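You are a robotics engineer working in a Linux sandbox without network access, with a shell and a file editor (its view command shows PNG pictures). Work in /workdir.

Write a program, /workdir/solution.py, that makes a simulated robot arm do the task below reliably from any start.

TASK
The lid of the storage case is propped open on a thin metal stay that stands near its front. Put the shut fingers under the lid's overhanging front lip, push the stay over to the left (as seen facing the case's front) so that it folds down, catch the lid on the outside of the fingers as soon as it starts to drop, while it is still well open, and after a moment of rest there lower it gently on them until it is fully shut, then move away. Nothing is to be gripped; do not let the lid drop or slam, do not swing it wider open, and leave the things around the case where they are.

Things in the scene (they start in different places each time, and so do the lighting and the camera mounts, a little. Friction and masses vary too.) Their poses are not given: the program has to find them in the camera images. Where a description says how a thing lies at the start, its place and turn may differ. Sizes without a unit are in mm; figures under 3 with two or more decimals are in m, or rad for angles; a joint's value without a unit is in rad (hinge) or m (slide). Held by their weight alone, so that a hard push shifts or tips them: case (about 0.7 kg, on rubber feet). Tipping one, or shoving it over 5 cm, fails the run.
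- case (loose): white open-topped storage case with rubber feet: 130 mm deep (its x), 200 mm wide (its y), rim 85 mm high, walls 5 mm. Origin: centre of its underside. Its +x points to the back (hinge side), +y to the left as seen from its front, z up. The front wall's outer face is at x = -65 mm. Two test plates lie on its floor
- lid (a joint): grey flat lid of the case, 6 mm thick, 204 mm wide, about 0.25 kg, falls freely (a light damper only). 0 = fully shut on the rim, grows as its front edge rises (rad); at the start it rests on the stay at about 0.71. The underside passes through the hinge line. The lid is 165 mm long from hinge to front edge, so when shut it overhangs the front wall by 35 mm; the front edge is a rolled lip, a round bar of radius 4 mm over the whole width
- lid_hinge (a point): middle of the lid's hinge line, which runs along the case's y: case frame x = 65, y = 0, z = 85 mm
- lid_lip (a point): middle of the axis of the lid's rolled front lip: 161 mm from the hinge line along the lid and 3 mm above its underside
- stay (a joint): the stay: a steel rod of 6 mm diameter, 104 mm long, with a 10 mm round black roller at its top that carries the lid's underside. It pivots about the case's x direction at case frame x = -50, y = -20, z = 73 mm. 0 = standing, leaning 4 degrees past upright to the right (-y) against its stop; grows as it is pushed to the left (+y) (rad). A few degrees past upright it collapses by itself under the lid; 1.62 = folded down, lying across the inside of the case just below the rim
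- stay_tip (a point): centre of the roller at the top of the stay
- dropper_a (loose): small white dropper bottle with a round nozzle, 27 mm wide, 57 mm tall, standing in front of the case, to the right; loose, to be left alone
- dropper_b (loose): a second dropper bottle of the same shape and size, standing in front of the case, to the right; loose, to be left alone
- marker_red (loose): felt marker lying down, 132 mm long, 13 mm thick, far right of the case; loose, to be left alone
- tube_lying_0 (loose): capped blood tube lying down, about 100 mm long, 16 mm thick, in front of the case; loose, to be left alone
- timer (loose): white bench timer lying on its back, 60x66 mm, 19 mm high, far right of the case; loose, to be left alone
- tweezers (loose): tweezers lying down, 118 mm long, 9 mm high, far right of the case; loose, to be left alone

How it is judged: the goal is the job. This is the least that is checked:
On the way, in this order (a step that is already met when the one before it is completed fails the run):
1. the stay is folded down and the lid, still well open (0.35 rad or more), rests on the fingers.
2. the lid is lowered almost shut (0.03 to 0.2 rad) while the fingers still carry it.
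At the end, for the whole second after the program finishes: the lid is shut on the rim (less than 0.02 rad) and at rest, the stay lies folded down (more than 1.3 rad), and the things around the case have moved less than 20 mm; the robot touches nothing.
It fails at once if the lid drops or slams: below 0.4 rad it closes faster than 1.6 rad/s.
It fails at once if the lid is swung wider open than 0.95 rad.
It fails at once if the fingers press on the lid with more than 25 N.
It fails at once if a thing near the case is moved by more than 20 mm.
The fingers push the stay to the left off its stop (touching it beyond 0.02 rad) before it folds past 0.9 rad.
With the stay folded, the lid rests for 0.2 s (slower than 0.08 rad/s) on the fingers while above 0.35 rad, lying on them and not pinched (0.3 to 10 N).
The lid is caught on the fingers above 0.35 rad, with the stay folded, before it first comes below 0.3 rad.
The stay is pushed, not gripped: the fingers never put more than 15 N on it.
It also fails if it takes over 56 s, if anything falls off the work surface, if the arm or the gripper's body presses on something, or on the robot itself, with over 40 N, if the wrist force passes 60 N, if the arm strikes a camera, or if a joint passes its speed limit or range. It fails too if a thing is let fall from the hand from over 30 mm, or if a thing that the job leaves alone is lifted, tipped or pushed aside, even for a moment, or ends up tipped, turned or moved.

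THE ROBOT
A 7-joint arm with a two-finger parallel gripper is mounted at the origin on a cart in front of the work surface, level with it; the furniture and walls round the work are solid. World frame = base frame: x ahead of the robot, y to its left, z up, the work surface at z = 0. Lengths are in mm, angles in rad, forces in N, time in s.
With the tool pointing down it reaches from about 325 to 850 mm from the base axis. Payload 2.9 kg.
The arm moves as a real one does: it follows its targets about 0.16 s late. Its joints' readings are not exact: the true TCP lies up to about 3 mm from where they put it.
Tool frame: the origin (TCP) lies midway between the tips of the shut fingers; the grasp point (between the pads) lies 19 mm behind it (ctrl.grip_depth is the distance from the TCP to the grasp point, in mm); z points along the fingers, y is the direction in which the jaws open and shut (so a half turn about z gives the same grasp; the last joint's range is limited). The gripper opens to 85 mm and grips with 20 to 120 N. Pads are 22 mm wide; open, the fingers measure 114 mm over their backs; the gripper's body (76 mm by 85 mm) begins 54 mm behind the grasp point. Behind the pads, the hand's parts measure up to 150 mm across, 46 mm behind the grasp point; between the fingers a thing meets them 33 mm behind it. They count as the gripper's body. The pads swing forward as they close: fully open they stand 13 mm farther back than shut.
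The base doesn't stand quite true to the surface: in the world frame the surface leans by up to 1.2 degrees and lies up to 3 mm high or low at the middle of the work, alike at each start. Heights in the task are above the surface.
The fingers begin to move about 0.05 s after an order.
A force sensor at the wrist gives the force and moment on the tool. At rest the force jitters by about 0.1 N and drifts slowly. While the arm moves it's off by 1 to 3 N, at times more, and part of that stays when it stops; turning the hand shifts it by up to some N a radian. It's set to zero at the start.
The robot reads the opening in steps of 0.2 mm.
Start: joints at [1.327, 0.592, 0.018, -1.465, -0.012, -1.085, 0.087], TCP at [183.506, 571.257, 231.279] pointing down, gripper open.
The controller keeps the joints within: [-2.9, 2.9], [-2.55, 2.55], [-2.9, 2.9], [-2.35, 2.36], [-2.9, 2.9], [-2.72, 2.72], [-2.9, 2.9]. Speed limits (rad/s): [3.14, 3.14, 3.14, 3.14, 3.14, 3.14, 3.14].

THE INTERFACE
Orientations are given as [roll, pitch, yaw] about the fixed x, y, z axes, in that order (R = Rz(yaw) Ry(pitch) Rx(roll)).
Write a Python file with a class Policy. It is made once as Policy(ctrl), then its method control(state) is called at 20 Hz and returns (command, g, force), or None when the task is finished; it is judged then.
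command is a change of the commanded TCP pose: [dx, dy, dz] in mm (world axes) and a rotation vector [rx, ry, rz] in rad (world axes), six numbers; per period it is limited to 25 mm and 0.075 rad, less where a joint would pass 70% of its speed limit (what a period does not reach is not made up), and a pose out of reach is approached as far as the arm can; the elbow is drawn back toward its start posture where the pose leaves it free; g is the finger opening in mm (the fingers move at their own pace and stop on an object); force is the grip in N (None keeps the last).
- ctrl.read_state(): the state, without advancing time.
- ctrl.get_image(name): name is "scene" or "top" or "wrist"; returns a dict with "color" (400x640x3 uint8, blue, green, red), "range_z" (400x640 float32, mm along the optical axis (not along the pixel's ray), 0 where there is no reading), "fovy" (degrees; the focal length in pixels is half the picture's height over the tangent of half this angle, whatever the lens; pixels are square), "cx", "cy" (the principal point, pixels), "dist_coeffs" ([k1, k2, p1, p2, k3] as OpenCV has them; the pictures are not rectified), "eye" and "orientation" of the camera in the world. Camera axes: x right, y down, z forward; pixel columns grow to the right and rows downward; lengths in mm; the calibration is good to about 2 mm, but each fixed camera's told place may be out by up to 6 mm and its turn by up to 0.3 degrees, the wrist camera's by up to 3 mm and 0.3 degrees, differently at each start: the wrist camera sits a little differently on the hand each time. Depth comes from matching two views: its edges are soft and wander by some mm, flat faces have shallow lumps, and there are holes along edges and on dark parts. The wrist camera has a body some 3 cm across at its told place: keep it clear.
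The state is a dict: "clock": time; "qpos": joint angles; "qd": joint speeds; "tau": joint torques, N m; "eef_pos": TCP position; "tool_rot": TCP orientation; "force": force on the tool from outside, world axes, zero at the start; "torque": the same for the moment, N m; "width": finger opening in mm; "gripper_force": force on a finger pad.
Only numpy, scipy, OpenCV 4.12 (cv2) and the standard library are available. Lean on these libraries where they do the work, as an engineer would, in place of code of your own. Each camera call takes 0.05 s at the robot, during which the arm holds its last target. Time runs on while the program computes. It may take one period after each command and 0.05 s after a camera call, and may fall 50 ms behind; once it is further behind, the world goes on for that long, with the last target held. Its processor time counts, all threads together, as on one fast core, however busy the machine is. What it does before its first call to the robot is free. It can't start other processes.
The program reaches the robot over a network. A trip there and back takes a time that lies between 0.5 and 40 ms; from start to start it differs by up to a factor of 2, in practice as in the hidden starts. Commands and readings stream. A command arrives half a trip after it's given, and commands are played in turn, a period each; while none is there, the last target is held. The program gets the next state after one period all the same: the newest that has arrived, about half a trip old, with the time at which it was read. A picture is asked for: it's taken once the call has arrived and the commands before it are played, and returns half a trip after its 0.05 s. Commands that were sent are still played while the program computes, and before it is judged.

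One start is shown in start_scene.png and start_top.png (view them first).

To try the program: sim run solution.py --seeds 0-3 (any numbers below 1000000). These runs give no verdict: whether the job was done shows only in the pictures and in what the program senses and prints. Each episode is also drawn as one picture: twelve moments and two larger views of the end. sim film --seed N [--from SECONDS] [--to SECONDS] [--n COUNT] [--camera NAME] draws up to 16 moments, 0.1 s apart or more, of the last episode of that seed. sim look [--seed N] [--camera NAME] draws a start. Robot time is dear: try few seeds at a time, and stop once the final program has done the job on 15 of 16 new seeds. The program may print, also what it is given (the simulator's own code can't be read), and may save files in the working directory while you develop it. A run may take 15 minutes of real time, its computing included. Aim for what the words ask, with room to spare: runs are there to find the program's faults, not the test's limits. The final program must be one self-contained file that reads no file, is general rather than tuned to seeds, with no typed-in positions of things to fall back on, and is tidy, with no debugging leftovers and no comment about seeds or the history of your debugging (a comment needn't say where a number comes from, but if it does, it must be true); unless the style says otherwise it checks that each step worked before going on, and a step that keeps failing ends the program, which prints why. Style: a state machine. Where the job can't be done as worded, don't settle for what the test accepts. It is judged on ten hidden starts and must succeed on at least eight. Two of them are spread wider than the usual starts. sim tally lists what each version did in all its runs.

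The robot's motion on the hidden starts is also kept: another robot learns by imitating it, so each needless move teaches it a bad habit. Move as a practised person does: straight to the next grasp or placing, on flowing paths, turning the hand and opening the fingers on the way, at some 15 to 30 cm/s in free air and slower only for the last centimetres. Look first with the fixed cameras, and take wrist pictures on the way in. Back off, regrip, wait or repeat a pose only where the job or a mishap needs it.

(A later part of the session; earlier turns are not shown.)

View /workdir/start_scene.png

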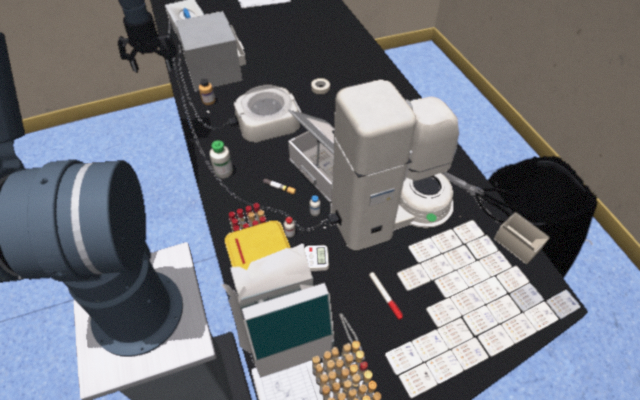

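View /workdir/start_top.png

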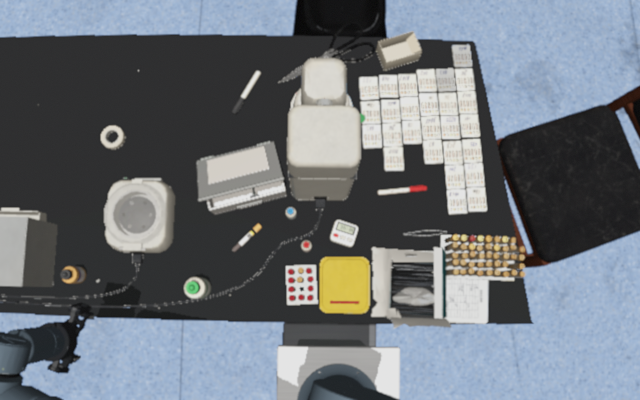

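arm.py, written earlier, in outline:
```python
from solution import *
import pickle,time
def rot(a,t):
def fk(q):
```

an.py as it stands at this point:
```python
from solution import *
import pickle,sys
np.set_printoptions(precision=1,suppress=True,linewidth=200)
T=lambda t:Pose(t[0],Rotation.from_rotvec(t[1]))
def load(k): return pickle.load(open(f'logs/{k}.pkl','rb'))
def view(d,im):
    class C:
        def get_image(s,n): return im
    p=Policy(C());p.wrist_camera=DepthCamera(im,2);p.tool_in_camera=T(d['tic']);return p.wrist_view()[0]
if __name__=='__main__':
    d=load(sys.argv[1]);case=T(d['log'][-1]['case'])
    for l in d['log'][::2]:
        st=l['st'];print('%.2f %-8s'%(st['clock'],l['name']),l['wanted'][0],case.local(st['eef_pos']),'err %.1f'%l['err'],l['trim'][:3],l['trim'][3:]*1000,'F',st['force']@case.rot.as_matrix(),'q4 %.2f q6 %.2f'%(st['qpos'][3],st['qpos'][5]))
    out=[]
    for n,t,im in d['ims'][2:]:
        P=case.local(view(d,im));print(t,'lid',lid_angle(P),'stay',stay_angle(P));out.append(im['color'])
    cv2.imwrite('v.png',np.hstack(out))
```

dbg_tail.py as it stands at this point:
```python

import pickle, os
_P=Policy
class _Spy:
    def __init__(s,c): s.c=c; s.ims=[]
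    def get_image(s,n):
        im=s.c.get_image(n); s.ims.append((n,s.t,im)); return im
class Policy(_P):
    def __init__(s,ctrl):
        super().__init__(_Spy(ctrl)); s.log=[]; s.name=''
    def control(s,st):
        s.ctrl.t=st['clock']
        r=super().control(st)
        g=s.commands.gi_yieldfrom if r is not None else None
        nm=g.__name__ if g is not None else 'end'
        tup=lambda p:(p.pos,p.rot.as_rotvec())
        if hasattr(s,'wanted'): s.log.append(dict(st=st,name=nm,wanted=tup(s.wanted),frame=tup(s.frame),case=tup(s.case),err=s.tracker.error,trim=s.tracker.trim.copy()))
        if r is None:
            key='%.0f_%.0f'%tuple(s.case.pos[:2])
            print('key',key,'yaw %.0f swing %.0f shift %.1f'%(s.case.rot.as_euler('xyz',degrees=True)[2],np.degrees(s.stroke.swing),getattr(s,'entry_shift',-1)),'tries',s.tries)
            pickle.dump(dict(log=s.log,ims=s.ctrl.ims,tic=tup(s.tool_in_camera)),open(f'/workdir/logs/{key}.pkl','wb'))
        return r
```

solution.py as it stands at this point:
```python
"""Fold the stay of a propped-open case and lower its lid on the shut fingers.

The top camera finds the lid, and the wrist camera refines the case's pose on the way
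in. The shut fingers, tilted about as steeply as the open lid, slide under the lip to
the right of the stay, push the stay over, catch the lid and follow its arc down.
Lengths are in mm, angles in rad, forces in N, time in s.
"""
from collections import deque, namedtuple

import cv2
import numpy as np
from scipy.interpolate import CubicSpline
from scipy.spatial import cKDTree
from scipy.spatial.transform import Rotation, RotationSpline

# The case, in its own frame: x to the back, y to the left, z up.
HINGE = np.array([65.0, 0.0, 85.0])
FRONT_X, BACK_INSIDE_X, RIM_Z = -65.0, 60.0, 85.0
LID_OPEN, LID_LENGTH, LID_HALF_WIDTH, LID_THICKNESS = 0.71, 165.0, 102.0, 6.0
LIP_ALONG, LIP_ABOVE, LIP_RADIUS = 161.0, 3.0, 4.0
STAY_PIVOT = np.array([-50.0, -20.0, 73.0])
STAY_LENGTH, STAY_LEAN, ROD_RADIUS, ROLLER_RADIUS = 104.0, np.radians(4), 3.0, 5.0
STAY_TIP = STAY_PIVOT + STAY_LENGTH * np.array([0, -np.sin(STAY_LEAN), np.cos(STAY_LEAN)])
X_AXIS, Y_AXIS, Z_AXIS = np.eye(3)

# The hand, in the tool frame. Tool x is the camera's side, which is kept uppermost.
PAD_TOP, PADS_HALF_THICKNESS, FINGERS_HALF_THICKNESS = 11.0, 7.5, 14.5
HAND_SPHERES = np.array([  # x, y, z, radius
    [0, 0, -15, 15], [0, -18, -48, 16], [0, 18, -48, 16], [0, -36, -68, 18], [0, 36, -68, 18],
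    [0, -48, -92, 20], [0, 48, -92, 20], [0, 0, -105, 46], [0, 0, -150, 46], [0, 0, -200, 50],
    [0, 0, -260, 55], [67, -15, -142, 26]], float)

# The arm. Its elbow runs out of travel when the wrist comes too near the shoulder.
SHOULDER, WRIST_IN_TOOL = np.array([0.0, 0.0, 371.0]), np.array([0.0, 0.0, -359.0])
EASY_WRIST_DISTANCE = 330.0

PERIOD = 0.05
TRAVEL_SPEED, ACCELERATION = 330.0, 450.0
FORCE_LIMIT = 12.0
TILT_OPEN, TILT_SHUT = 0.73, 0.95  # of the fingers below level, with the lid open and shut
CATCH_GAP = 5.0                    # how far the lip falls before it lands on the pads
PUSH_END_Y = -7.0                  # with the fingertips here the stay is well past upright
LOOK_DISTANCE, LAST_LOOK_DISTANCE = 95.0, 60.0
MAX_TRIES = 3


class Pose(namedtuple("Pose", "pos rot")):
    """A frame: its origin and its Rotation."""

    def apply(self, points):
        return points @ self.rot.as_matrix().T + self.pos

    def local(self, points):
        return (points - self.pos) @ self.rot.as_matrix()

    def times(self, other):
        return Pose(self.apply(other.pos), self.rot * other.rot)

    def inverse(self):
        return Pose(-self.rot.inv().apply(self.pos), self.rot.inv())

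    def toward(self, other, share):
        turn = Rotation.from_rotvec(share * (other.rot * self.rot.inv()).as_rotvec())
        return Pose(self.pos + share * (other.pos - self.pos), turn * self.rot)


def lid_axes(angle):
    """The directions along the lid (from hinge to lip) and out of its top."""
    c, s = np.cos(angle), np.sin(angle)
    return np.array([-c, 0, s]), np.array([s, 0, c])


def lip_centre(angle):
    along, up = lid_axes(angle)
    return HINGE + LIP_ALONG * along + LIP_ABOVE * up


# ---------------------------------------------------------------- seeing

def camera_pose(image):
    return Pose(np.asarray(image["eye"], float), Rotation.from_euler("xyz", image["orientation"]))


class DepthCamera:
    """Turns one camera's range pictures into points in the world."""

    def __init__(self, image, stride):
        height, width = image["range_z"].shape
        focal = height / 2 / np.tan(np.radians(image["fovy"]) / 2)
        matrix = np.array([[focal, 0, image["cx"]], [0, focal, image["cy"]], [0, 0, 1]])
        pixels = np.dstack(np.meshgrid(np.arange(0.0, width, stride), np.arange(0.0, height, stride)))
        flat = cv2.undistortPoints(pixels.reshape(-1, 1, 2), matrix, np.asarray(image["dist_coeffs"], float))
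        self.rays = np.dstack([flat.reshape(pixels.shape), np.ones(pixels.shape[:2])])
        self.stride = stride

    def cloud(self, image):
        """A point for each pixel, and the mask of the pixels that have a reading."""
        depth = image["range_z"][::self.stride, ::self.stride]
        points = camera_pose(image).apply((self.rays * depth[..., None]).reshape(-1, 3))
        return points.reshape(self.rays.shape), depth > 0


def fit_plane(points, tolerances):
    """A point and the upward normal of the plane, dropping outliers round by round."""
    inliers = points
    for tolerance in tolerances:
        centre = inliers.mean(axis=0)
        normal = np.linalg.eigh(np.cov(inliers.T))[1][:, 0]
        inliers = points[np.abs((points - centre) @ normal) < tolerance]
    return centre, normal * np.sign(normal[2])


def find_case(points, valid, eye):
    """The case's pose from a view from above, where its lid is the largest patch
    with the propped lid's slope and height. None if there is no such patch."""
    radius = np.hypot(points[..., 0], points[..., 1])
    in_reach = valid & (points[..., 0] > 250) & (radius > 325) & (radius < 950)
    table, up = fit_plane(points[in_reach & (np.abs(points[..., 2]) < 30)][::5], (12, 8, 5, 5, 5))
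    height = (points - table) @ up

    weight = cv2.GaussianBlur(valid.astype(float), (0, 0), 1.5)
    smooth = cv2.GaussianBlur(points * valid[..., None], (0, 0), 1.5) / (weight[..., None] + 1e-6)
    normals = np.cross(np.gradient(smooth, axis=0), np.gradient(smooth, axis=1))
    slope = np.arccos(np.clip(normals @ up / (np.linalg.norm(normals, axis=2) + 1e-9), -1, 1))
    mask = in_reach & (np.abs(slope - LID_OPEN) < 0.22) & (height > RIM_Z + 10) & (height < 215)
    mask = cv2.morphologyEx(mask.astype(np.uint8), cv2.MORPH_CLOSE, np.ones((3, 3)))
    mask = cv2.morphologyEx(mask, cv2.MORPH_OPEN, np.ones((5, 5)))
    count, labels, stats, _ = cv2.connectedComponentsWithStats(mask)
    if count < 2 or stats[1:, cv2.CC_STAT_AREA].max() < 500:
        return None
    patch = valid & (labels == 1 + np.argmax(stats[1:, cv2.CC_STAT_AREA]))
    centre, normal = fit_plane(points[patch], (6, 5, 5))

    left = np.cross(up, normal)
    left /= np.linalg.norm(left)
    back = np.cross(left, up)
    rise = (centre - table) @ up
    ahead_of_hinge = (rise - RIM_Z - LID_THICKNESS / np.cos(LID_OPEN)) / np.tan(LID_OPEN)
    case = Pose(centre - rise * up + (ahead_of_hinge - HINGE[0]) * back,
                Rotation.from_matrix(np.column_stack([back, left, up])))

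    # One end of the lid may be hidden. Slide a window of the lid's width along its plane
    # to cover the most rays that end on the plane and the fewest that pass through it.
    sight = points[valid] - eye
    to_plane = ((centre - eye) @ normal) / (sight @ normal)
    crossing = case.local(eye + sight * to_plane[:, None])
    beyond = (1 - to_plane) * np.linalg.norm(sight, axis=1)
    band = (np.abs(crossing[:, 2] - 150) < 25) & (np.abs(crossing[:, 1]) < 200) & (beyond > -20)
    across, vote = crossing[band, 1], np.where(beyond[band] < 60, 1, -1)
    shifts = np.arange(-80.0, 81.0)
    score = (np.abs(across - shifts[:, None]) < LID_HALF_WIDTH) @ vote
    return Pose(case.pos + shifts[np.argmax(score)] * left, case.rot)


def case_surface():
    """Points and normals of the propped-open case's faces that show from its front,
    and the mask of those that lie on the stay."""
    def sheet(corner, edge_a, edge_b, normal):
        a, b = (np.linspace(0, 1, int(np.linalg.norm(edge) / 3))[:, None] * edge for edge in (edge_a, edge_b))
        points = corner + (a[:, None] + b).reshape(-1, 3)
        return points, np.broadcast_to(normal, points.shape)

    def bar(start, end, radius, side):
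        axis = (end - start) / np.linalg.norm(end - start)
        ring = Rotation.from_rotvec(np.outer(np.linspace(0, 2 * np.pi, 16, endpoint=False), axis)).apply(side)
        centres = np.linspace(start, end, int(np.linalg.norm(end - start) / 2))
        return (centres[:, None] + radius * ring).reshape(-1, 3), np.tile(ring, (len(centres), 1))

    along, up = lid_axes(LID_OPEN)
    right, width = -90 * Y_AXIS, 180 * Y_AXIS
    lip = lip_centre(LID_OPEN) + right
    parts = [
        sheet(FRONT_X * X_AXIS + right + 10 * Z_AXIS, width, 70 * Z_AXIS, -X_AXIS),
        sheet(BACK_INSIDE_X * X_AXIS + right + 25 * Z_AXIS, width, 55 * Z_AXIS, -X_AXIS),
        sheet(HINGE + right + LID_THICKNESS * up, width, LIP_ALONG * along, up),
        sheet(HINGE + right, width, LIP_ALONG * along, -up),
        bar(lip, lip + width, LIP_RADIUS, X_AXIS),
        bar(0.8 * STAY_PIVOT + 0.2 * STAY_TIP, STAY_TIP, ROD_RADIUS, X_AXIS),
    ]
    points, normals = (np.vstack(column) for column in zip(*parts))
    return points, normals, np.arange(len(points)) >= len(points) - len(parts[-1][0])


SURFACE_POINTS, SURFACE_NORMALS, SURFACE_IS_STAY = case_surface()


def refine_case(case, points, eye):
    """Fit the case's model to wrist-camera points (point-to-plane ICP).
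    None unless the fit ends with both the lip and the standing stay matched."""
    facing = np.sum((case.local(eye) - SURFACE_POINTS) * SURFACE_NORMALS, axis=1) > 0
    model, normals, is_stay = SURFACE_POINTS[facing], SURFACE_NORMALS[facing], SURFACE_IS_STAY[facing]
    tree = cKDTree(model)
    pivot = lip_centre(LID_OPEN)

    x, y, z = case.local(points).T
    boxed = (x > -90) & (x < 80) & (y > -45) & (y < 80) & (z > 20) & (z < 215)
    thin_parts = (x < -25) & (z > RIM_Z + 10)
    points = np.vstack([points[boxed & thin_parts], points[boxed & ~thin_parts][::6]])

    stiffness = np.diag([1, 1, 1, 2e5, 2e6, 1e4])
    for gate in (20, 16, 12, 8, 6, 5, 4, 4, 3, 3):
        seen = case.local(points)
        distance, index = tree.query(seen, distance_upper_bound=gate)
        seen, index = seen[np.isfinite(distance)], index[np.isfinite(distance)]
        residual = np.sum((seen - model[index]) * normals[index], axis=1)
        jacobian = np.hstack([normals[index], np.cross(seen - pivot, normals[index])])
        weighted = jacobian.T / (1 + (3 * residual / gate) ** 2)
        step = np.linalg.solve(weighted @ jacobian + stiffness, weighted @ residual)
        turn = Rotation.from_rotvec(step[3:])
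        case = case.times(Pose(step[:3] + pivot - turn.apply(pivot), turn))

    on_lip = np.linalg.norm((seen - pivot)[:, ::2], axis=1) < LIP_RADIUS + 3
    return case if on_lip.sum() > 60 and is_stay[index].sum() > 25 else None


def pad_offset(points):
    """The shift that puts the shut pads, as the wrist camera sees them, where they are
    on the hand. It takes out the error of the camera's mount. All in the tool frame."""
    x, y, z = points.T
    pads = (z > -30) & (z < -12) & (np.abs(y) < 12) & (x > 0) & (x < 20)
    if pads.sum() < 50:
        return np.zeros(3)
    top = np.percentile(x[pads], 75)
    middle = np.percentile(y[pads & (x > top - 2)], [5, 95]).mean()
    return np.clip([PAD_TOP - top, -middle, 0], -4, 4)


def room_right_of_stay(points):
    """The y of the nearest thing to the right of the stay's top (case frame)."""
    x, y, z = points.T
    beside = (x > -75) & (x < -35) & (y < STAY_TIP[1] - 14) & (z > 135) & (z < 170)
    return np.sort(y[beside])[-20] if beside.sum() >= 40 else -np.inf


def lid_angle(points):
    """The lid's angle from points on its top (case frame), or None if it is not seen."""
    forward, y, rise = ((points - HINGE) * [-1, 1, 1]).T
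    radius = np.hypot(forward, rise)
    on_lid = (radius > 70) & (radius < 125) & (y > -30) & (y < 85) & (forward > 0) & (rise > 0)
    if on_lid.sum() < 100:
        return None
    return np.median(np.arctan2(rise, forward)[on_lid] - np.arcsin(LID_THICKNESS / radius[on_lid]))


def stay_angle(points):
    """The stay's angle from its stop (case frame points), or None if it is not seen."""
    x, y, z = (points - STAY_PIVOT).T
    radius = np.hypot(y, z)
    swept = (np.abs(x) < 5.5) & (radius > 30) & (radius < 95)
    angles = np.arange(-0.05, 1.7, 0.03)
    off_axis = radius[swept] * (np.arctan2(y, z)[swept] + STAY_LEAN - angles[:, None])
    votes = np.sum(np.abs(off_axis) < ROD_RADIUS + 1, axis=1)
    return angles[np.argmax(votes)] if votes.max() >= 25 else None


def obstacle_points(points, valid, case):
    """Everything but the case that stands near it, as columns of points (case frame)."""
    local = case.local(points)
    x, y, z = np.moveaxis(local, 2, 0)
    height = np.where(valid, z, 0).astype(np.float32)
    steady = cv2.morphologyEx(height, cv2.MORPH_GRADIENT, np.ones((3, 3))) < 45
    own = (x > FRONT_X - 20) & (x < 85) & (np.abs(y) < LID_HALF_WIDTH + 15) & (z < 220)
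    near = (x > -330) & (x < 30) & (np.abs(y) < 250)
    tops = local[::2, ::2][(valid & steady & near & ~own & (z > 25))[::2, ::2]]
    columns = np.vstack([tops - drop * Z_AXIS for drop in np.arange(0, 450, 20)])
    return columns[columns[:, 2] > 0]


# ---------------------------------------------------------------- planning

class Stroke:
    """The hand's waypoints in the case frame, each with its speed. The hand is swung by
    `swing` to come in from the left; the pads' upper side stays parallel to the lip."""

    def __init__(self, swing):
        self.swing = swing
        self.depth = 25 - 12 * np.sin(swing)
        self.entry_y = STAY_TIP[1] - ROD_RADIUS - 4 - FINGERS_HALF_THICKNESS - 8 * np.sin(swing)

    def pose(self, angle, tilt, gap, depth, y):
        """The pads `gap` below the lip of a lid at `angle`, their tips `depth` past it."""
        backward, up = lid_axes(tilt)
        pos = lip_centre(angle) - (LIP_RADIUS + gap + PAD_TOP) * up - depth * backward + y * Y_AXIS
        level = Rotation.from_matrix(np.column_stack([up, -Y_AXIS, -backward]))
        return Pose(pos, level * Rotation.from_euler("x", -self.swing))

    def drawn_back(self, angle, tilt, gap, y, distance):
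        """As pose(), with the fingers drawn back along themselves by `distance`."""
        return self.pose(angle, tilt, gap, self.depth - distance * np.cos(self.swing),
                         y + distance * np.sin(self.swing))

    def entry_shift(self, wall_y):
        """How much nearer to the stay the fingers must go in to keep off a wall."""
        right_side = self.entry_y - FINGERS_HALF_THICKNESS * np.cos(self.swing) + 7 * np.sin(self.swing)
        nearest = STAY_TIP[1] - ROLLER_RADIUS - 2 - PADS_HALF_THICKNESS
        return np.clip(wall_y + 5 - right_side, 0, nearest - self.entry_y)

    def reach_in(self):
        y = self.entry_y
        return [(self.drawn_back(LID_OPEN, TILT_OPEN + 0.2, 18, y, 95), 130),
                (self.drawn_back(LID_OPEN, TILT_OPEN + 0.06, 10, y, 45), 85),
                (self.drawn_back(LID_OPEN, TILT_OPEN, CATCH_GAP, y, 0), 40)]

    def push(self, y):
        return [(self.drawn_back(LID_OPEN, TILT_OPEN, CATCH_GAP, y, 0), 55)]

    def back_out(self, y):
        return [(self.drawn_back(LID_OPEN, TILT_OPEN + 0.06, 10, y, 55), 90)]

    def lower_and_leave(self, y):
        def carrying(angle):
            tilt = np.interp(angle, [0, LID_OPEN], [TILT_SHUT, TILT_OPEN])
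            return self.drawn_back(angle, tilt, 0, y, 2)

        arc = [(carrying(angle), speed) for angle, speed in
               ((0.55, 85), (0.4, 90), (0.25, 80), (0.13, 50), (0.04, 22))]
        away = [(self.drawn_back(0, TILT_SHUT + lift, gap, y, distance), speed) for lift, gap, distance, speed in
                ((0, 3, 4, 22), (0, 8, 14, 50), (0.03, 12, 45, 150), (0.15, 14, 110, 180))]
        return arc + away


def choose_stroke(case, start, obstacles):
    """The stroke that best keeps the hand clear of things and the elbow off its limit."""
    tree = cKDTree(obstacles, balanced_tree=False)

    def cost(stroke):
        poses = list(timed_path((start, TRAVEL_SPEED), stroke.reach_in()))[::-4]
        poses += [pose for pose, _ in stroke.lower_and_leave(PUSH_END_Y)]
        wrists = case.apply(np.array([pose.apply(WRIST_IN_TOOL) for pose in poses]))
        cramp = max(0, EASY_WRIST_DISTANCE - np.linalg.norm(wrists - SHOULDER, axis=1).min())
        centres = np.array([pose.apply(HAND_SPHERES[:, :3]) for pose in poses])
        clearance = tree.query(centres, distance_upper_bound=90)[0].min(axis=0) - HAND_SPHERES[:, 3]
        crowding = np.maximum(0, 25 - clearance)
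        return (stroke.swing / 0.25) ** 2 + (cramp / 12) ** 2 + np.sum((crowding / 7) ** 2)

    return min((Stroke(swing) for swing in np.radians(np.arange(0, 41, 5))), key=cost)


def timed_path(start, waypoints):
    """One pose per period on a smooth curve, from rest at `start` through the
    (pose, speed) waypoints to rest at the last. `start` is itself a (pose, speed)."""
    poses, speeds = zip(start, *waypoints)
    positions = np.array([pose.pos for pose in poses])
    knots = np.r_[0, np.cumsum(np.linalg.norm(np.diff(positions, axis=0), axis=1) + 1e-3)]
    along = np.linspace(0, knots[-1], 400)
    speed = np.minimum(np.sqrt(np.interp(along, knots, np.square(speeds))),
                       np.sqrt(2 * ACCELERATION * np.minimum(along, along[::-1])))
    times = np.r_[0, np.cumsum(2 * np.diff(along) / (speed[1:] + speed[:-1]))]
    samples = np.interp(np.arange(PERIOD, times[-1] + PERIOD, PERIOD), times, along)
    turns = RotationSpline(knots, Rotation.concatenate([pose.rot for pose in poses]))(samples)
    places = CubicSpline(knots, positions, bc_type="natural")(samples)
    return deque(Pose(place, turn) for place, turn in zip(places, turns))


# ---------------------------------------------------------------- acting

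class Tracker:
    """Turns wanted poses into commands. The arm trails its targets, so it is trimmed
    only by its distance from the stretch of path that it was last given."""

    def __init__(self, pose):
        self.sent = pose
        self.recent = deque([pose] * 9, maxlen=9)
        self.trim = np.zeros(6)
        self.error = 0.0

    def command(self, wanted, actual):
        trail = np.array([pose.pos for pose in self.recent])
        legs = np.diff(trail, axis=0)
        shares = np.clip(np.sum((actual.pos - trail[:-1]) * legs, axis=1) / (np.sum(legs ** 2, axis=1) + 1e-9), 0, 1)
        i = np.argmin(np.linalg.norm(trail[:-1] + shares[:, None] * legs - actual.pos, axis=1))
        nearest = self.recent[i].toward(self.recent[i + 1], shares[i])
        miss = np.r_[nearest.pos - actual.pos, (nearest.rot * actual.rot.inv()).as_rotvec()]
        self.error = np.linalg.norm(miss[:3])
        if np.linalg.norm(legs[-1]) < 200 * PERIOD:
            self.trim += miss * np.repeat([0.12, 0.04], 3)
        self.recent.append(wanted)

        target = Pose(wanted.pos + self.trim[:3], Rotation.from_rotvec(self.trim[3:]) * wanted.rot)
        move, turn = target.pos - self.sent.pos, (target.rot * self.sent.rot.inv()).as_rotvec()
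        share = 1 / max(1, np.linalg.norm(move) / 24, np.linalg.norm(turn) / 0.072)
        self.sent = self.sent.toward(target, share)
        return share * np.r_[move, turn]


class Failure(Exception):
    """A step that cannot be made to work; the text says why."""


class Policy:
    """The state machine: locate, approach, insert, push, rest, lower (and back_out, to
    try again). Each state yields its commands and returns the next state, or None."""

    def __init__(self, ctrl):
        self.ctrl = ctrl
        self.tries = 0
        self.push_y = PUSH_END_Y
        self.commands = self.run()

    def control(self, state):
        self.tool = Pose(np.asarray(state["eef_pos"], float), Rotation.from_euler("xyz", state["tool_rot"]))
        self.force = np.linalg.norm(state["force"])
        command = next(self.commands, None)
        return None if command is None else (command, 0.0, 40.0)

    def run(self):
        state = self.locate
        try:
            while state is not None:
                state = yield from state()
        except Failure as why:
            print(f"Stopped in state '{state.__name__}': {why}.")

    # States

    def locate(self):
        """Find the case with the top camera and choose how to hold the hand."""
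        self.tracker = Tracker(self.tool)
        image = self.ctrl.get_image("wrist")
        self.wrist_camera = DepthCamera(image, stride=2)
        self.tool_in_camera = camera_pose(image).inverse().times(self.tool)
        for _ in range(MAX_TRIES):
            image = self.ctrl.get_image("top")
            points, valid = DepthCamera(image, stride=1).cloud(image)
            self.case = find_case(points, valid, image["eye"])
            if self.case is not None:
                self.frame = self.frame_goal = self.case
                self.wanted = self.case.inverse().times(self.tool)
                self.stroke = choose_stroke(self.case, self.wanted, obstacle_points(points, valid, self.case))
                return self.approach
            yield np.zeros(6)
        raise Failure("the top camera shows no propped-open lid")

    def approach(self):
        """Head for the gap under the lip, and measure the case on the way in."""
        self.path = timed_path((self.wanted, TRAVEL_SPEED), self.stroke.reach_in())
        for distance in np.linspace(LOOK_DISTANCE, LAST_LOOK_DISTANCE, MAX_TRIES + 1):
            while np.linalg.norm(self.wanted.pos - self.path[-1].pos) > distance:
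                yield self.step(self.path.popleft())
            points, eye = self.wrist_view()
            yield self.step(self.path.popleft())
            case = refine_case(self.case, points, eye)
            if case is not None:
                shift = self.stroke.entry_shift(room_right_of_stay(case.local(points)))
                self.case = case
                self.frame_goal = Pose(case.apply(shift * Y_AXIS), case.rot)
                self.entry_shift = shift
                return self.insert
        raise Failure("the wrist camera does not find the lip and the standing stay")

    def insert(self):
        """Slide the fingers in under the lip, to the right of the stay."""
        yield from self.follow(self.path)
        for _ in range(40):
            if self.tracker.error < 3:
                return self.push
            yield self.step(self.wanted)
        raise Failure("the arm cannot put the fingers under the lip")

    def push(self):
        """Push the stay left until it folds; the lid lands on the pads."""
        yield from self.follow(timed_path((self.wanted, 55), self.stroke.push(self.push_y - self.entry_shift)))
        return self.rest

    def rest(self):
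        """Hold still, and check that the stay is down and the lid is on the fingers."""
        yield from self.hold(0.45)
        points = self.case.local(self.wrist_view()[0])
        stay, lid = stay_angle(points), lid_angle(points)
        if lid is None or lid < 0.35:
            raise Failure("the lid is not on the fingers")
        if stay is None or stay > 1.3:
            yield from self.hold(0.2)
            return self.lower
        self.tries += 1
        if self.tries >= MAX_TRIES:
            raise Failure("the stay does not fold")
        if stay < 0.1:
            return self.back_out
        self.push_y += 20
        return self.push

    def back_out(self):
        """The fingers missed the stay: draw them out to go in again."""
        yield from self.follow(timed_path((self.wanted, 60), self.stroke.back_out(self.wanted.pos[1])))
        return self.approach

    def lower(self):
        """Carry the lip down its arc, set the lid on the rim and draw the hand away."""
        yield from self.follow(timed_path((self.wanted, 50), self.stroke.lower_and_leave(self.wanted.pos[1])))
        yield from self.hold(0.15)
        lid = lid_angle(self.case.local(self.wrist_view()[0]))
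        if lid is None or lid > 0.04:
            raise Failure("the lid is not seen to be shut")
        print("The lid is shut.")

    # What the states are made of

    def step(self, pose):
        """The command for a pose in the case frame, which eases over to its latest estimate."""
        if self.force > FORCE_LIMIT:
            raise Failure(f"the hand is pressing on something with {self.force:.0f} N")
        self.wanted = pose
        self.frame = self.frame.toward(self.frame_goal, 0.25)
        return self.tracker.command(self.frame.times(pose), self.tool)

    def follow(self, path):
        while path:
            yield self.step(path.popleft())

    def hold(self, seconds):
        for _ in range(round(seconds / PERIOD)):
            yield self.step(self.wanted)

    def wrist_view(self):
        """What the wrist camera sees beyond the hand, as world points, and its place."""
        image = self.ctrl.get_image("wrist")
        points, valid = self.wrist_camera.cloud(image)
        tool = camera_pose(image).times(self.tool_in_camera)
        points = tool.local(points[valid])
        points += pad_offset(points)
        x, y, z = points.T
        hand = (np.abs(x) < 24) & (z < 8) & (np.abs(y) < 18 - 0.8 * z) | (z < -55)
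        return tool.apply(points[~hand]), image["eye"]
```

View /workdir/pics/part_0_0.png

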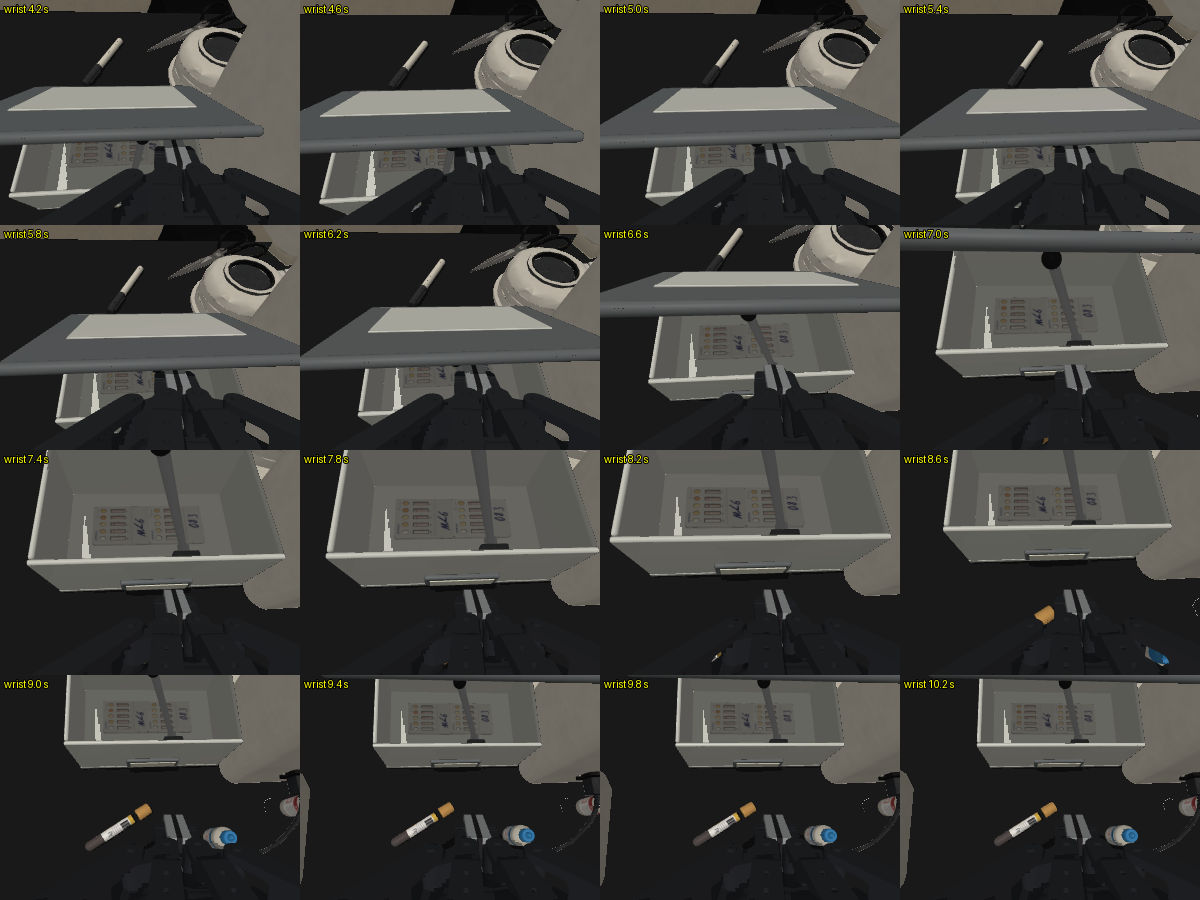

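```bash
cd /workdir; cat > b.py <<'E'
from an import *
d=load(sys.argv[1]);case=T(d['log'][-1]['case'])
rows=[]
for n,t,im in d['ims'][2:]:
    W=DepthCamera(im,1);P,ok=W.cloud(im);P=case.local(P[ok])
    tool=camera_pose(im).times(T(d['tic']));print(pad_offset(tool.local(case.apply(P))),case.local(tool.pos))
    a=np.zeros((450,600,3),np.uint8);b=np.zeros((450,600,3),np.uint8)
    for m,col in (((P[:,1]>30)&(P[:,1]<60),(0,255,0)),((abs(P[:,1]+7)<6),(0,160,255))):
        r=((215-P[m,2])*3).astype(int);c=((P[m,0]+110)*3).astype(int);k=(r>=0)&(r<450)&(c>=0)&(c<600);a[r[k],c[k]]=col
    for th in np.arange(.71,-.01,-.05):
        L=lip_centre(th);cv2.circle(a,(int((L[0]+110)*3),int((215-L[2])*3)),12 if th>.7 else 2,(255,255,255))
    m=abs(P[:,0]+50)<7
    r=((215-P[m,2])*3).astype(int);c=((110-P[m,1])*3).astype(int);k=(r>=0)&(r<450)&(c>=0)&(c<600);b[r[k],c[k]]=(0,255,0)
    for al in np.radians([-4,10,20,30,89]): cv2.line(b,(390,426),(int(390-312*np.sin(al)),int(426-312*np.cos(al))),(90,90,200))
    rows.append(np.hstack([a,b]))
cv2.imwrite('v.png',np.vstack(rows))
E
python3 b.py 632_236; sim film --seed 0 --from 4.5 --to 6.6 --n 12 --camera wrist
```

View /workdir/v.png

```text
[ 2. -1.  0.] [-126.5  -39.7  240.4]
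[-4.   0.1  0. ] [-50.8  -6.6 161.9]
[ 1.9 -1.   0. ] [-159.     3.6  152.7]
picture: /workdir/pics/part_1_0.png
```

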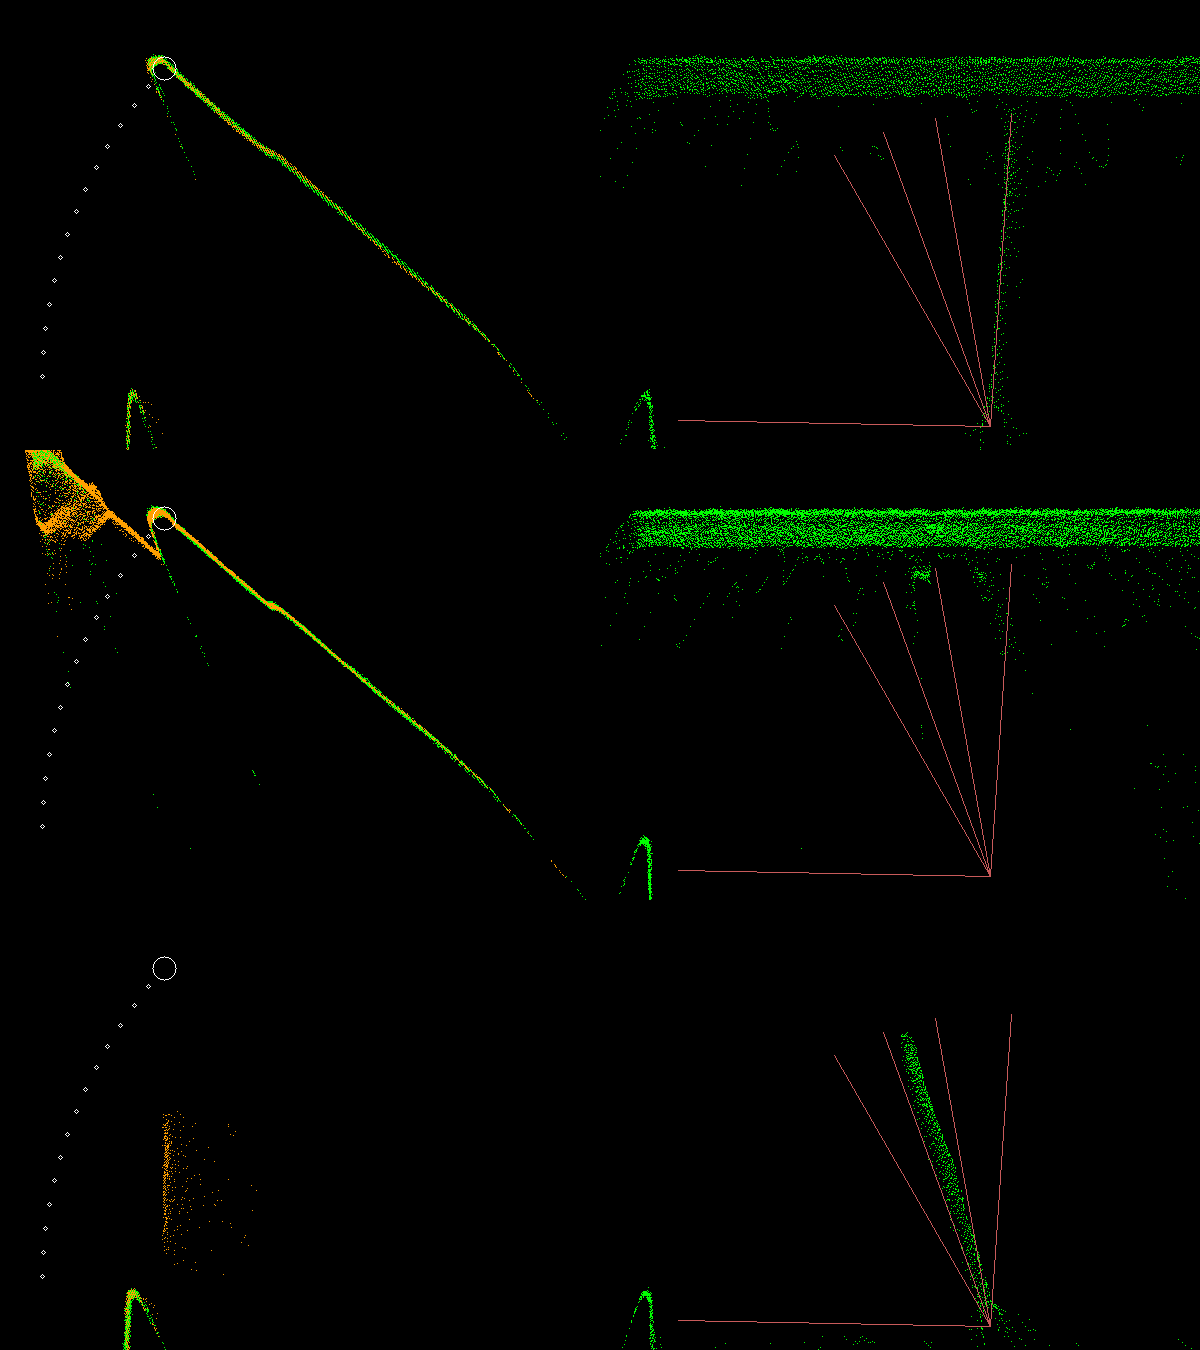

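```bash
cd /workdir; cat > c.py <<'E'
from an import *
from arm import fk,q0
np.set_printoptions(precision=1,suppress=True,linewidth=200)
d=load(sys.argv[1]);L=d['log']
p0,R0,_,_=fk(q0);st=L[0]['st'];dp=p0-st['eef_pos'];dR=Rotation.from_euler('xyz',st['tool_rot']).inv()*Rotation.from_matrix(R0)
E=[];V=[]
for i in range(10,len(L)-1):
    l=L[i-1];w=T(l['frame']).times(T(l['wanted']));sp=w.pos+l['trim'][:3]+dp;sr=Rotation.from_rotvec(l['trim'][3:])*w.rot*dR
    st=L[i]['st'];p,R,J,_=fk(st['qpos']);e=np.r_[(sp-p)/1000,(sr*Rotation.from_matrix(R).inv()).as_rotvec()]
    Jp=np.linalg.pinv(J);E.append(Jp@e);V.append(Jp@J@st['qd'])
    if i%3==0: print('%.2f'%st['clock'],((e-J@st['qd']*.2)*1000)[:3],((Jp@e-V[-1]*.2)*1000),st['qd']*100)
E=np.array(E);V=np.array(V);print([np.polyfit(V[:,j],E[:,j],1).round(3).tolist() for j in range(7)])
E
python3 c.py 632_236
```

```text
0.86 [-0.  -0.6 -1.6] [-0.2  2.3 -0.5 -0.9  1.   0.9  2.7] [  5.6 -30.4 -37.  -41.   -0.   23.9  28.9]
1.01 [-0.1  2.6 -3.2] [ 1.2  9.7  3.9  5.6 -6.4 -1.4 -2.8] [  4.5 -34.3 -48.3 -43.7   0.1  23.   43. ]
1.16 [-5.8  8.6 -7.2] [ 1.4 17.6 15.3  9.5 -0.2 -1.4 -8.9] [  0.7 -31.1 -51.4 -36.7  -9.   18.   50.9]
1.31 [-0.4  5.8 -6.2] [ -4.2  17.2  11.3   7.9  -2.4   0.9 -12.6] [  0.2 -21.3 -46.2 -26.4  -9.5  14.8  51.7]
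1.46 [-1.   4.8 -5.4] [ -1.8  13.5   9.8   3.4  -2.8   2.7 -12.2] [ -6.5 -11.8 -41.2 -18.8 -11.   15.6  49.3]
1.61 [-1.1  4.3 -4.5] [  0.7  10.8   8.6   1.   -4.6   3.4 -11.5] [-10.   -3.8 -35.9 -14.7 -10.9  19.9  45.9]
1.76 [-0.6  2.6 -6.3] [ -0.1  15.2   8.   -0.4  -6.5   2.7 -10.3] [-10.6   0.1 -31.1 -13.4 -10.9  26.7  42.7]
1.91 [ -2.3   1.6 -11.6] [-0.4 26.4 10.8 -2.9 -7.6  0.8 -8.5] [-10.    4.  -28.6 -13.4 -11.6  35.2  40. ]
2.06 [-2.   0.1 -8.1] [ 0.2 17.4  7.3 -4.  -7.6  0.2 -9. ] [ -7.5  16.6 -25.5 -16.6 -11.3  45.4  37.8]
2.21 [-1.5  0.5 -5.3] [ 0.  12.9  6.6 -0.  -7.5 -4.9 -8.8] [ -3.9  24.5 -25.1 -20.8 -10.9  55.8  36.2]
2.36 [-1.3 -1.2 -4.3] [-0.8 11.1  4.9  0.7 -8.4 -8.1 -8.7] [  0.2  31.3 -25.5 -21.6  -8.7  63.7  34.2]
2.51 [-3.9  2.7 -3.9] [  8.9   9.    4.8   0.3  -9.9 -10.4  -6.7] [  0.1  39.2 -26.9 -21.1  -4.4  70.4  30.4]
2.66 [-4.5  1.1 -4.6] [  6.    7.3   4.9  -0.7  -5.2 -11.6  -3.6] [  5.9  47.9 -27.6 -19.7  -0.1  76.4  25.2]
2.81 [-4.  -1.3 -3.3] [  5.3   5.1   1.1  -1.   -3.7 -12.3  -1.4] [  7.6  56.8 -25.7 -18.   14.1  80.2  17.8]
3.03 [ 1.4 -0.7 -1.3] [  8.9  18.8 -11.9  -8.6  10.4  28.2   7.2] [ 3.3 36.  -9.6 -7.8 15.  39.9  3.8]
3.18 [-2.5 -5.8 -4.9] [  0.   12.1  -1.    0.8  -6.3 -15.4  -3.1] [  5.9  51.  -12.1 -12.4  38.5  68.3   0.1]
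3.33 [-1.  -4.7  2.7] [ -2.8 -10.9  -2.7   2.1  -9.9 -20.1  -4. ] [ -0.9  50.8  -2.8  -6.2  40.6  55.9 -10. ]
3.48 [ -0.4 -11.7  -2.2] [-16.7  -5.    2.5  -0.9  -9.1 -17.3  -2.7] [ -3.4  34.    0.5   0.7  34.8  39.6 -14.9]
3.63 [-0.6  4.1 -7.5] [ -5.4   3.   12.2   9.3  -6.3 -12.5   0.5] [-13.4  20.6   2.3   0.5  29.7  26.8 -19.9]
3.78 [-0.5  2.5  2.7] [  5.4  -6.6  -3.1   3.3  -3.2 -10.3   0.3] [-15.8  18.5   9.8   9.1  24.7  17.1 -19.7]
3.93 [-2.1  0.1  2.1] [ 4.4 -7.5 -1.9 -2.8 -2.4 -6.3 -0.3] [-11.8  13.3   7.3  11.6  22.    9.5 -18.5]
4.08 [-2.2 -0.5  1.4] [ 3.5 -5.6 -1.5 -3.5 -2.  -4.7 -0.7] [ -9.5   8.8   6.1  10.1  19.6   7.  -17.3]
4.23 [-2.9  0.7  3.1] [ 7.2 -9.4 -3.4 -3.4 -2.3 -9.1  0. ] [ -6.7   4.2   5.2   7.2  16.7   3.1 -16.6]
4.38 [-3.4  1.2 -2. ] [  8.1  -0.1  -2.7   5.8  -0.7 -24.7   3.2] [  1.2  -0.1   1.1   6.7  15.8  -0.1 -13.6]
4.53 [-0.4  5.6  2.3] [11.8  2.9 -4.7 -0.3 -0.9  5.  -4.3] [  6.1   0.4  -0.1  11.1  17.1 -21.6  -8.6]
4.68 [ 2.7 -7.5  6.8] [ -2.8  -1.9 -12.   -3.1  -0.9   0.8  -2.5] [ 13.2   4.8  -0.4  11.7  14.6 -16.6  -5.9]
4.83 [ 0.8 -0.8  0.2] [-4.3 -2.6  2.  -0.6 -2.2  2.3 -1.3] [ 11.9   5.1  -8.   11.3  12.2 -16.5  -3.4]
4.98 [ 0.9 -2.1  0.4] [-4.7 -1.7  1.3 -2.4 -1.6  4.7 -1.8] [ 10.3   5.1  -6.6  12.4   9.9 -16.3  -1.3]
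5.13 [ 0.  -6.1  0.5] [ -9.3  -6.8   4.5 -10.6  -2.8  11.4  -4. ] [  6.7   4.7  -4.5  10.2   6.5 -11.3  -0.8]
5.28 [ 0.1 -0.3  0.3] [-0.7 -1.   0.2 -0.8 -0.6  1.2 -0.7] [-0.2 -0.1 -0.5  1.7  3.5 -1.8 -2.9]
5.43 [ 0.5 -0.8  0.2] [-2.7 -1.7  0.8  0.1 -0.7 -0.2 -0.1] [ 0.3 -0.1 -0.1  0.7  3.  -0.2 -3.1]
5.66 [ 0.5 -0.5  0.1] [-3.3 -3.   1.9  0.  -0.8  0.2  0.1] [ 0.1  0.2 -0.1  0.4  1.9 -0.  -2. ]
5.81 [ 1.  -0.1  0.1] [-4.3 -3.4  2.5  0.9 -0.7  0.7  0.4] [ 0.1  0.   0.2 -0.2  2.1  0.1 -2.4]
5.96 [-2.8  0.2 -3.7] [-5.5 -9.7 10.7 -2.5 -3.4 -4.9 -0.1] [-0.1  0.   0.1 -0.1  1.9  0.1 -2.4]
6.11 [-4.9 -5.4 -2.4] [-0.5 -5.5  2.5 -9.1 -4.6 -8.4 -3.3] [-2.7 -6.5  9.2  0.5  0.6 -4.2 -1.5]
6.26 [ -4.8 -10.2  -3.5] [  0.3   5.3  -1.7 -14.2  -1.4  -0.1  -4.3] [ -3.7 -10.3  12.6  -0.4  -0.6  -7.2  -3.4]
6.41 [2.8 2.2 0.5] [ 0.7  6.1 -2.6  5.  -2.3  3.4 -2.7] [-5.4 -6.6 13.8 -8.8 -2.2 -5.2 -3.3]
6.56 [1.9 0.8 2.1] [ 1.4  1.2 -4.3  3.6 -0.3 -1.4  0.1] [-6.9 -2.1 15.  -4.9 -2.8 -2.5 -3. ]
6.71 [1.6 0.1 2.8] [ 1.7 -0.5 -4.9  2.   0.5 -0.8  0.6] [-8.  -0.8 15.1 -1.6 -3.3 -3.5 -2.5]
6.86 [1.2 0.  2.4] [ 2.8  0.6 -4.9  0.9  0.5  0.3  0.1] [-9.2 -0.6 14.5  0.4 -3.  -4.  -2.1]
7.01 [3.5 2.6 3.7] [ 2.8  0.4 -5.8  5.5  0.4  1.   0.6] [-9.1  0.1 13.3 -0.2 -3.  -3.9 -2.1]
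7.16 [4.9 5.8 3.5] [ 3.5  1.5 -5.2 10.6  0.1  0.3  1.3] [-9.1  0.2 10.9  0.  -3.1 -3.4 -2. ]
7.31 [-0.3 -1.3  0.5] [ 3.9  3.6 -4.5 -0.6  1.6 -0.6  0.8] [-7.9  0.   8.7  7.3 -2.9 -3.  -1.9]
7.46 [-1.2 -3.  -0.6] [ 3.3  5.  -3.6 -3.8  1.5  2.  -0.3] [-5.8 -0.   6.7  5.2 -1.8 -3.2 -1.3]
7.61 [-0.8 -2.2 -1.4] [ 1.7  5.4 -2.  -1.5  0.7  0.7 -0.2] [-3.9 -0.   5.   1.  -0.7 -0.6 -1.4]
7.76 [-1.6 -3.4 -1.4] [ 2.   4.9 -2.2 -4.2  1.3  1.7 -0.4] [-2.8  0.1  4.3  0.3 -0.4  0.  -1.3]
7.91 [-3.  -5.4 -0.6] [ 2.3  1.8 -2.4 -9.3  2.5  2.9 -0.1] [-0.6  0.7  2.7 -0.1  0.2  0.4 -1.2]
8.06 [-1.9  2.9  3.4] [11.3 -3.5 -4.1 -5.6  5.2  5.7  2.2] [ 0.4 -0.2  0.1 -6.8  0.  -0.3 -0.3]
8.21 [ 4.7  6.3 12.5] [ 11.4 -14.4 -13.6   4.    5.2  -1.4   5.5] [  9.2  -0.2   0.4 -10.5   2.2   0.3   0.3]
8.36 [-3.  -2.3  3.9] [ -5.9 -20.3  -1.1   4.3  -5.4 -35.6   3.7] [ 18.6  -9.8 -10.8  -7.5   3.8  -0.    0.1]
8.51 [3.2 0.3 0.4] [-11.9  -5.9   4.7   4.8 -14.3  -4.1 -10.9] [ 15.4 -28.6 -11.7  -2.7   0.2 -37.5   1. ]
8.66 [4.5 2.3 1.2] [-5.2  0.5 -0.4  9.4 -5.8 -2.9 -3.1] [  9.4 -38.1  -9.6  -0.6 -17.9 -51.9  -0.2]
8.81 [12.7 12.5  0.7] [-2.8 14.   1.3 22.1 -3.2 17.4 -1.2] [  6.4 -43.9 -10.    1.9 -22.  -65.7  -0. ]
8.96 [ 6.6  2.1 -7.6] [-2.3 29.3  2.5  5.5  4.3 26.1  4. ] [  3.7 -35.8  -6.3  12.1 -20.  -53.1  -0.1]
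9.11 [ 6.5  2.9 -5.7] [-2.5 23.2  2.8  4.4  0.9 24.6  0.6] [  1.1 -16.8  -1.2   7.  -14.3 -27.3   5.9]
[[0.179, 0.0], [0.193, 0.003], [0.179, -0.001], [0.192, 0.0], [0.191, -0.003], [0.184, -0.0], [0.18, -0.0]]
```

```bash
cd /workdir; python3 - <<'E'
import re
s=open('solution.py').read()
a=s.index("class Stroke:");b=s.index("def choose_stroke")
s=s[:a]+'''class Stroke:
    """The hand's waypoints in the case frame, each with its speed. The hand is swung by
    `swing` to come in from the left; the pads' upper side stays parallel to the lip."""

    def __init__(self, swing):
        self.swing = swing
        self.push_depth = PUSH_DEPTH - 12 * np.sin(swing)
        self.left_side = FINGERS_HALF_THICKNESS + 8 * np.sin(swing)
        self.entry_y = STAY_TIP[1] - ROD_RADIUS - 4 - self.left_side
        lean = PUSH_LEAN
        self.end_y = STAY_PIVOT[1] + 85 * np.tan(lean) - ROD_RADIUS / np.cos(lean) - self.left_side + 4

    def pose(self, angle, tilt, gap, depth, y):
        """The pads `gap` below the lip of a lid at `angle`, their tips `depth` past it."""
        backward, up = lid_axes(tilt)
        pos = lip_centre(angle) - (LIP_RADIUS + gap + PAD_TOP) * up - depth * backward + y * Y_AXIS
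        level = Rotation.from_matrix(np.column_stack([up, -Y_AXIS, -backward]))
        return Pose(pos, level * Rotation.from_euler("x", -self.swing))

    def drawn_back(self, angle, tilt, gap, depth, y, distance):
        """As pose(), with the fingers drawn back along themselves by `distance`."""
        return self.pose(angle, tilt, gap, depth - distance * np.cos(self.swing), y + distance * np.sin(self.swing))

    def entry_shift(self, wall_y):
        """How much nearer to the stay the fingers must go in to keep off a wall."""
        right_side = self.entry_y - FINGERS_HALF_THICKNESS * np.cos(self.swing) + 7 * np.sin(self.swing)
        nearest = STAY_TIP[1] - ROLLER_RADIUS - 2 - PADS_HALF_THICKNESS
        return np.clip(wall_y + 5 - right_side, 0, nearest - self.entry_y)

    def reach_in(self):
        return [(self.drawn_back(LID_OPEN, TILT_OPEN + steeper, PUSH_GAP + lower, self.push_depth,
                                 self.entry_y, distance), speed)
                for steeper, lower, distance, speed in ((0.2, 8, 100, 130), (0.06, 3, 48, 85), (0, 0, 0, 40))]

    def push(self):
        return [(self.pose(LID_OPEN, TILT_OPEN, PUSH_GAP, self.push_depth, self.end_y), 55)]

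    def catch(self):
        return [(self.pose(CATCH_ANGLE, TILT_OPEN, 0, CARRY_DEPTH, self.end_y), 50)]

    def back_out(self, y):
        return [(self.drawn_back(LID_OPEN, TILT_OPEN + 0.06, PUSH_GAP, self.push_depth, y, 60), 90)]

    def lower_and_leave(self):
        def carrying(angle):
            tilt = np.interp(angle, [0, CATCH_ANGLE], [TILT_SHUT, TILT_OPEN])
            return self.pose(angle, tilt, 0, CARRY_DEPTH, self.end_y)

        arc = [(carrying(angle), speed) for angle, speed in
               ((0.55, 85), (0.4, 90), (0.25, 80), (0.13, 50), (0.04, 22))]
        away = [(self.drawn_back(0, TILT_SHUT + steeper, gap, CARRY_DEPTH, self.end_y, distance), speed)
                for steeper, gap, distance, speed in
                ((0, 3, 1, 22), (0, 9, 9, 50), (0.03, 14, 40, 150), (0.1, 16, 105, 180))]
        return arc + away


'''+s[b:]
s=s.replace("stroke.lower_and_leave(PUSH_END_Y)","stroke.lower_and_leave()").replace("lower_and_leave(self.wanted.pos[1])","lower_and_leave()")
s=re.sub(r"CATCH_GAP = .*\nPUSH_END_Y = .*\n","PUSH_GAP, PUSH_DEPTH, PUSH_LEAN = 16.0, 34.0, np.radians(29)\nCATCH_ANGLE, CARRY_DEPTH = 0.67, 18.0\n",s)
s=s.replace("        self.push_y = PUSH_END_Y\n","        self.camera_shift = None\n")
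s=s.replace('''        yield from self.follow(timed_path((self.wanted, 55), self.stroke.push(self.push_y - self.entry_shift)))
''','''        self.frame_goal = self.case
        yield from self.follow(timed_path((self.wanted, 55), self.stroke.push()))
        yield from self.follow(timed_path((self.wanted, 50), self.stroke.catch()))
''')
s=s.replace('''        self.push_y += 20
        return self.push''','''        return self.back_out''')
s=s.replace('''        points += pad_offset(points)
''','''        if self.camera_shift is None:
            self.camera_shift = pad_offset(points)
        points += self.camera_shift
''')
s=s.replace("self.trim += miss","self.trim += miss").replace("< 200 * PERIOD","< 135 * PERIOD")
open('solution.py','w').write(s)
s=open('an.py').read()
s=s.replace("p.tool_in_camera=T(d['tic']);","p.tool_in_camera=T(d['tic']);p.camera_shift=d.get('cs');")
s=s.replace("for l in d['log'][::2]:","for l in [l for l in d['log'] if l['name'] in sys.argv[2].split(',')][::int(sys.argv[3])]:")
s=s.replace(",l['trim'][3:]*1000","")
open('an.py','w').write(s)
E
sed -i 's/tic=tup(s.tool_in_camera))/tic=tup(s.tool_in_camera),cs=s.camera_shift)/' dbg_tail.py
cat solution.py dbg_tail.py > dbg.py; sim run dbg.py --seeds 0; sim run dbg.py --seeds 5
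```

```text
seed 0: ran (11.47 s, 0.1 s of it while the program computed)
  peaks (forces smoothed over 0.04 s; joint_speed as a share of its limit): {'wrist_N': 2.82, 'joint_speed': 0.25}
  printed:
    The lid is shut.
    key 632_235 yaw -1 swing 5 shift 0.0 tries 0
seed 0 drawn, picture: /workdir/pics/film_8_0.png
1 run
seed 5: ran (11.4 s, 0.22 s of it while the program computed)
  peaks (forces smoothed over 0.04 s; joint_speed as a share of its limit): {'wrist_N': 3.01, 'joint_speed': 0.31}
  printed:
    The lid is shut.
    key 567_295 yaw 22 swing 15 shift 0.0 tries 0
seed 5 drawn, picture: /workdir/pics/film_9_5.png
1 run
```

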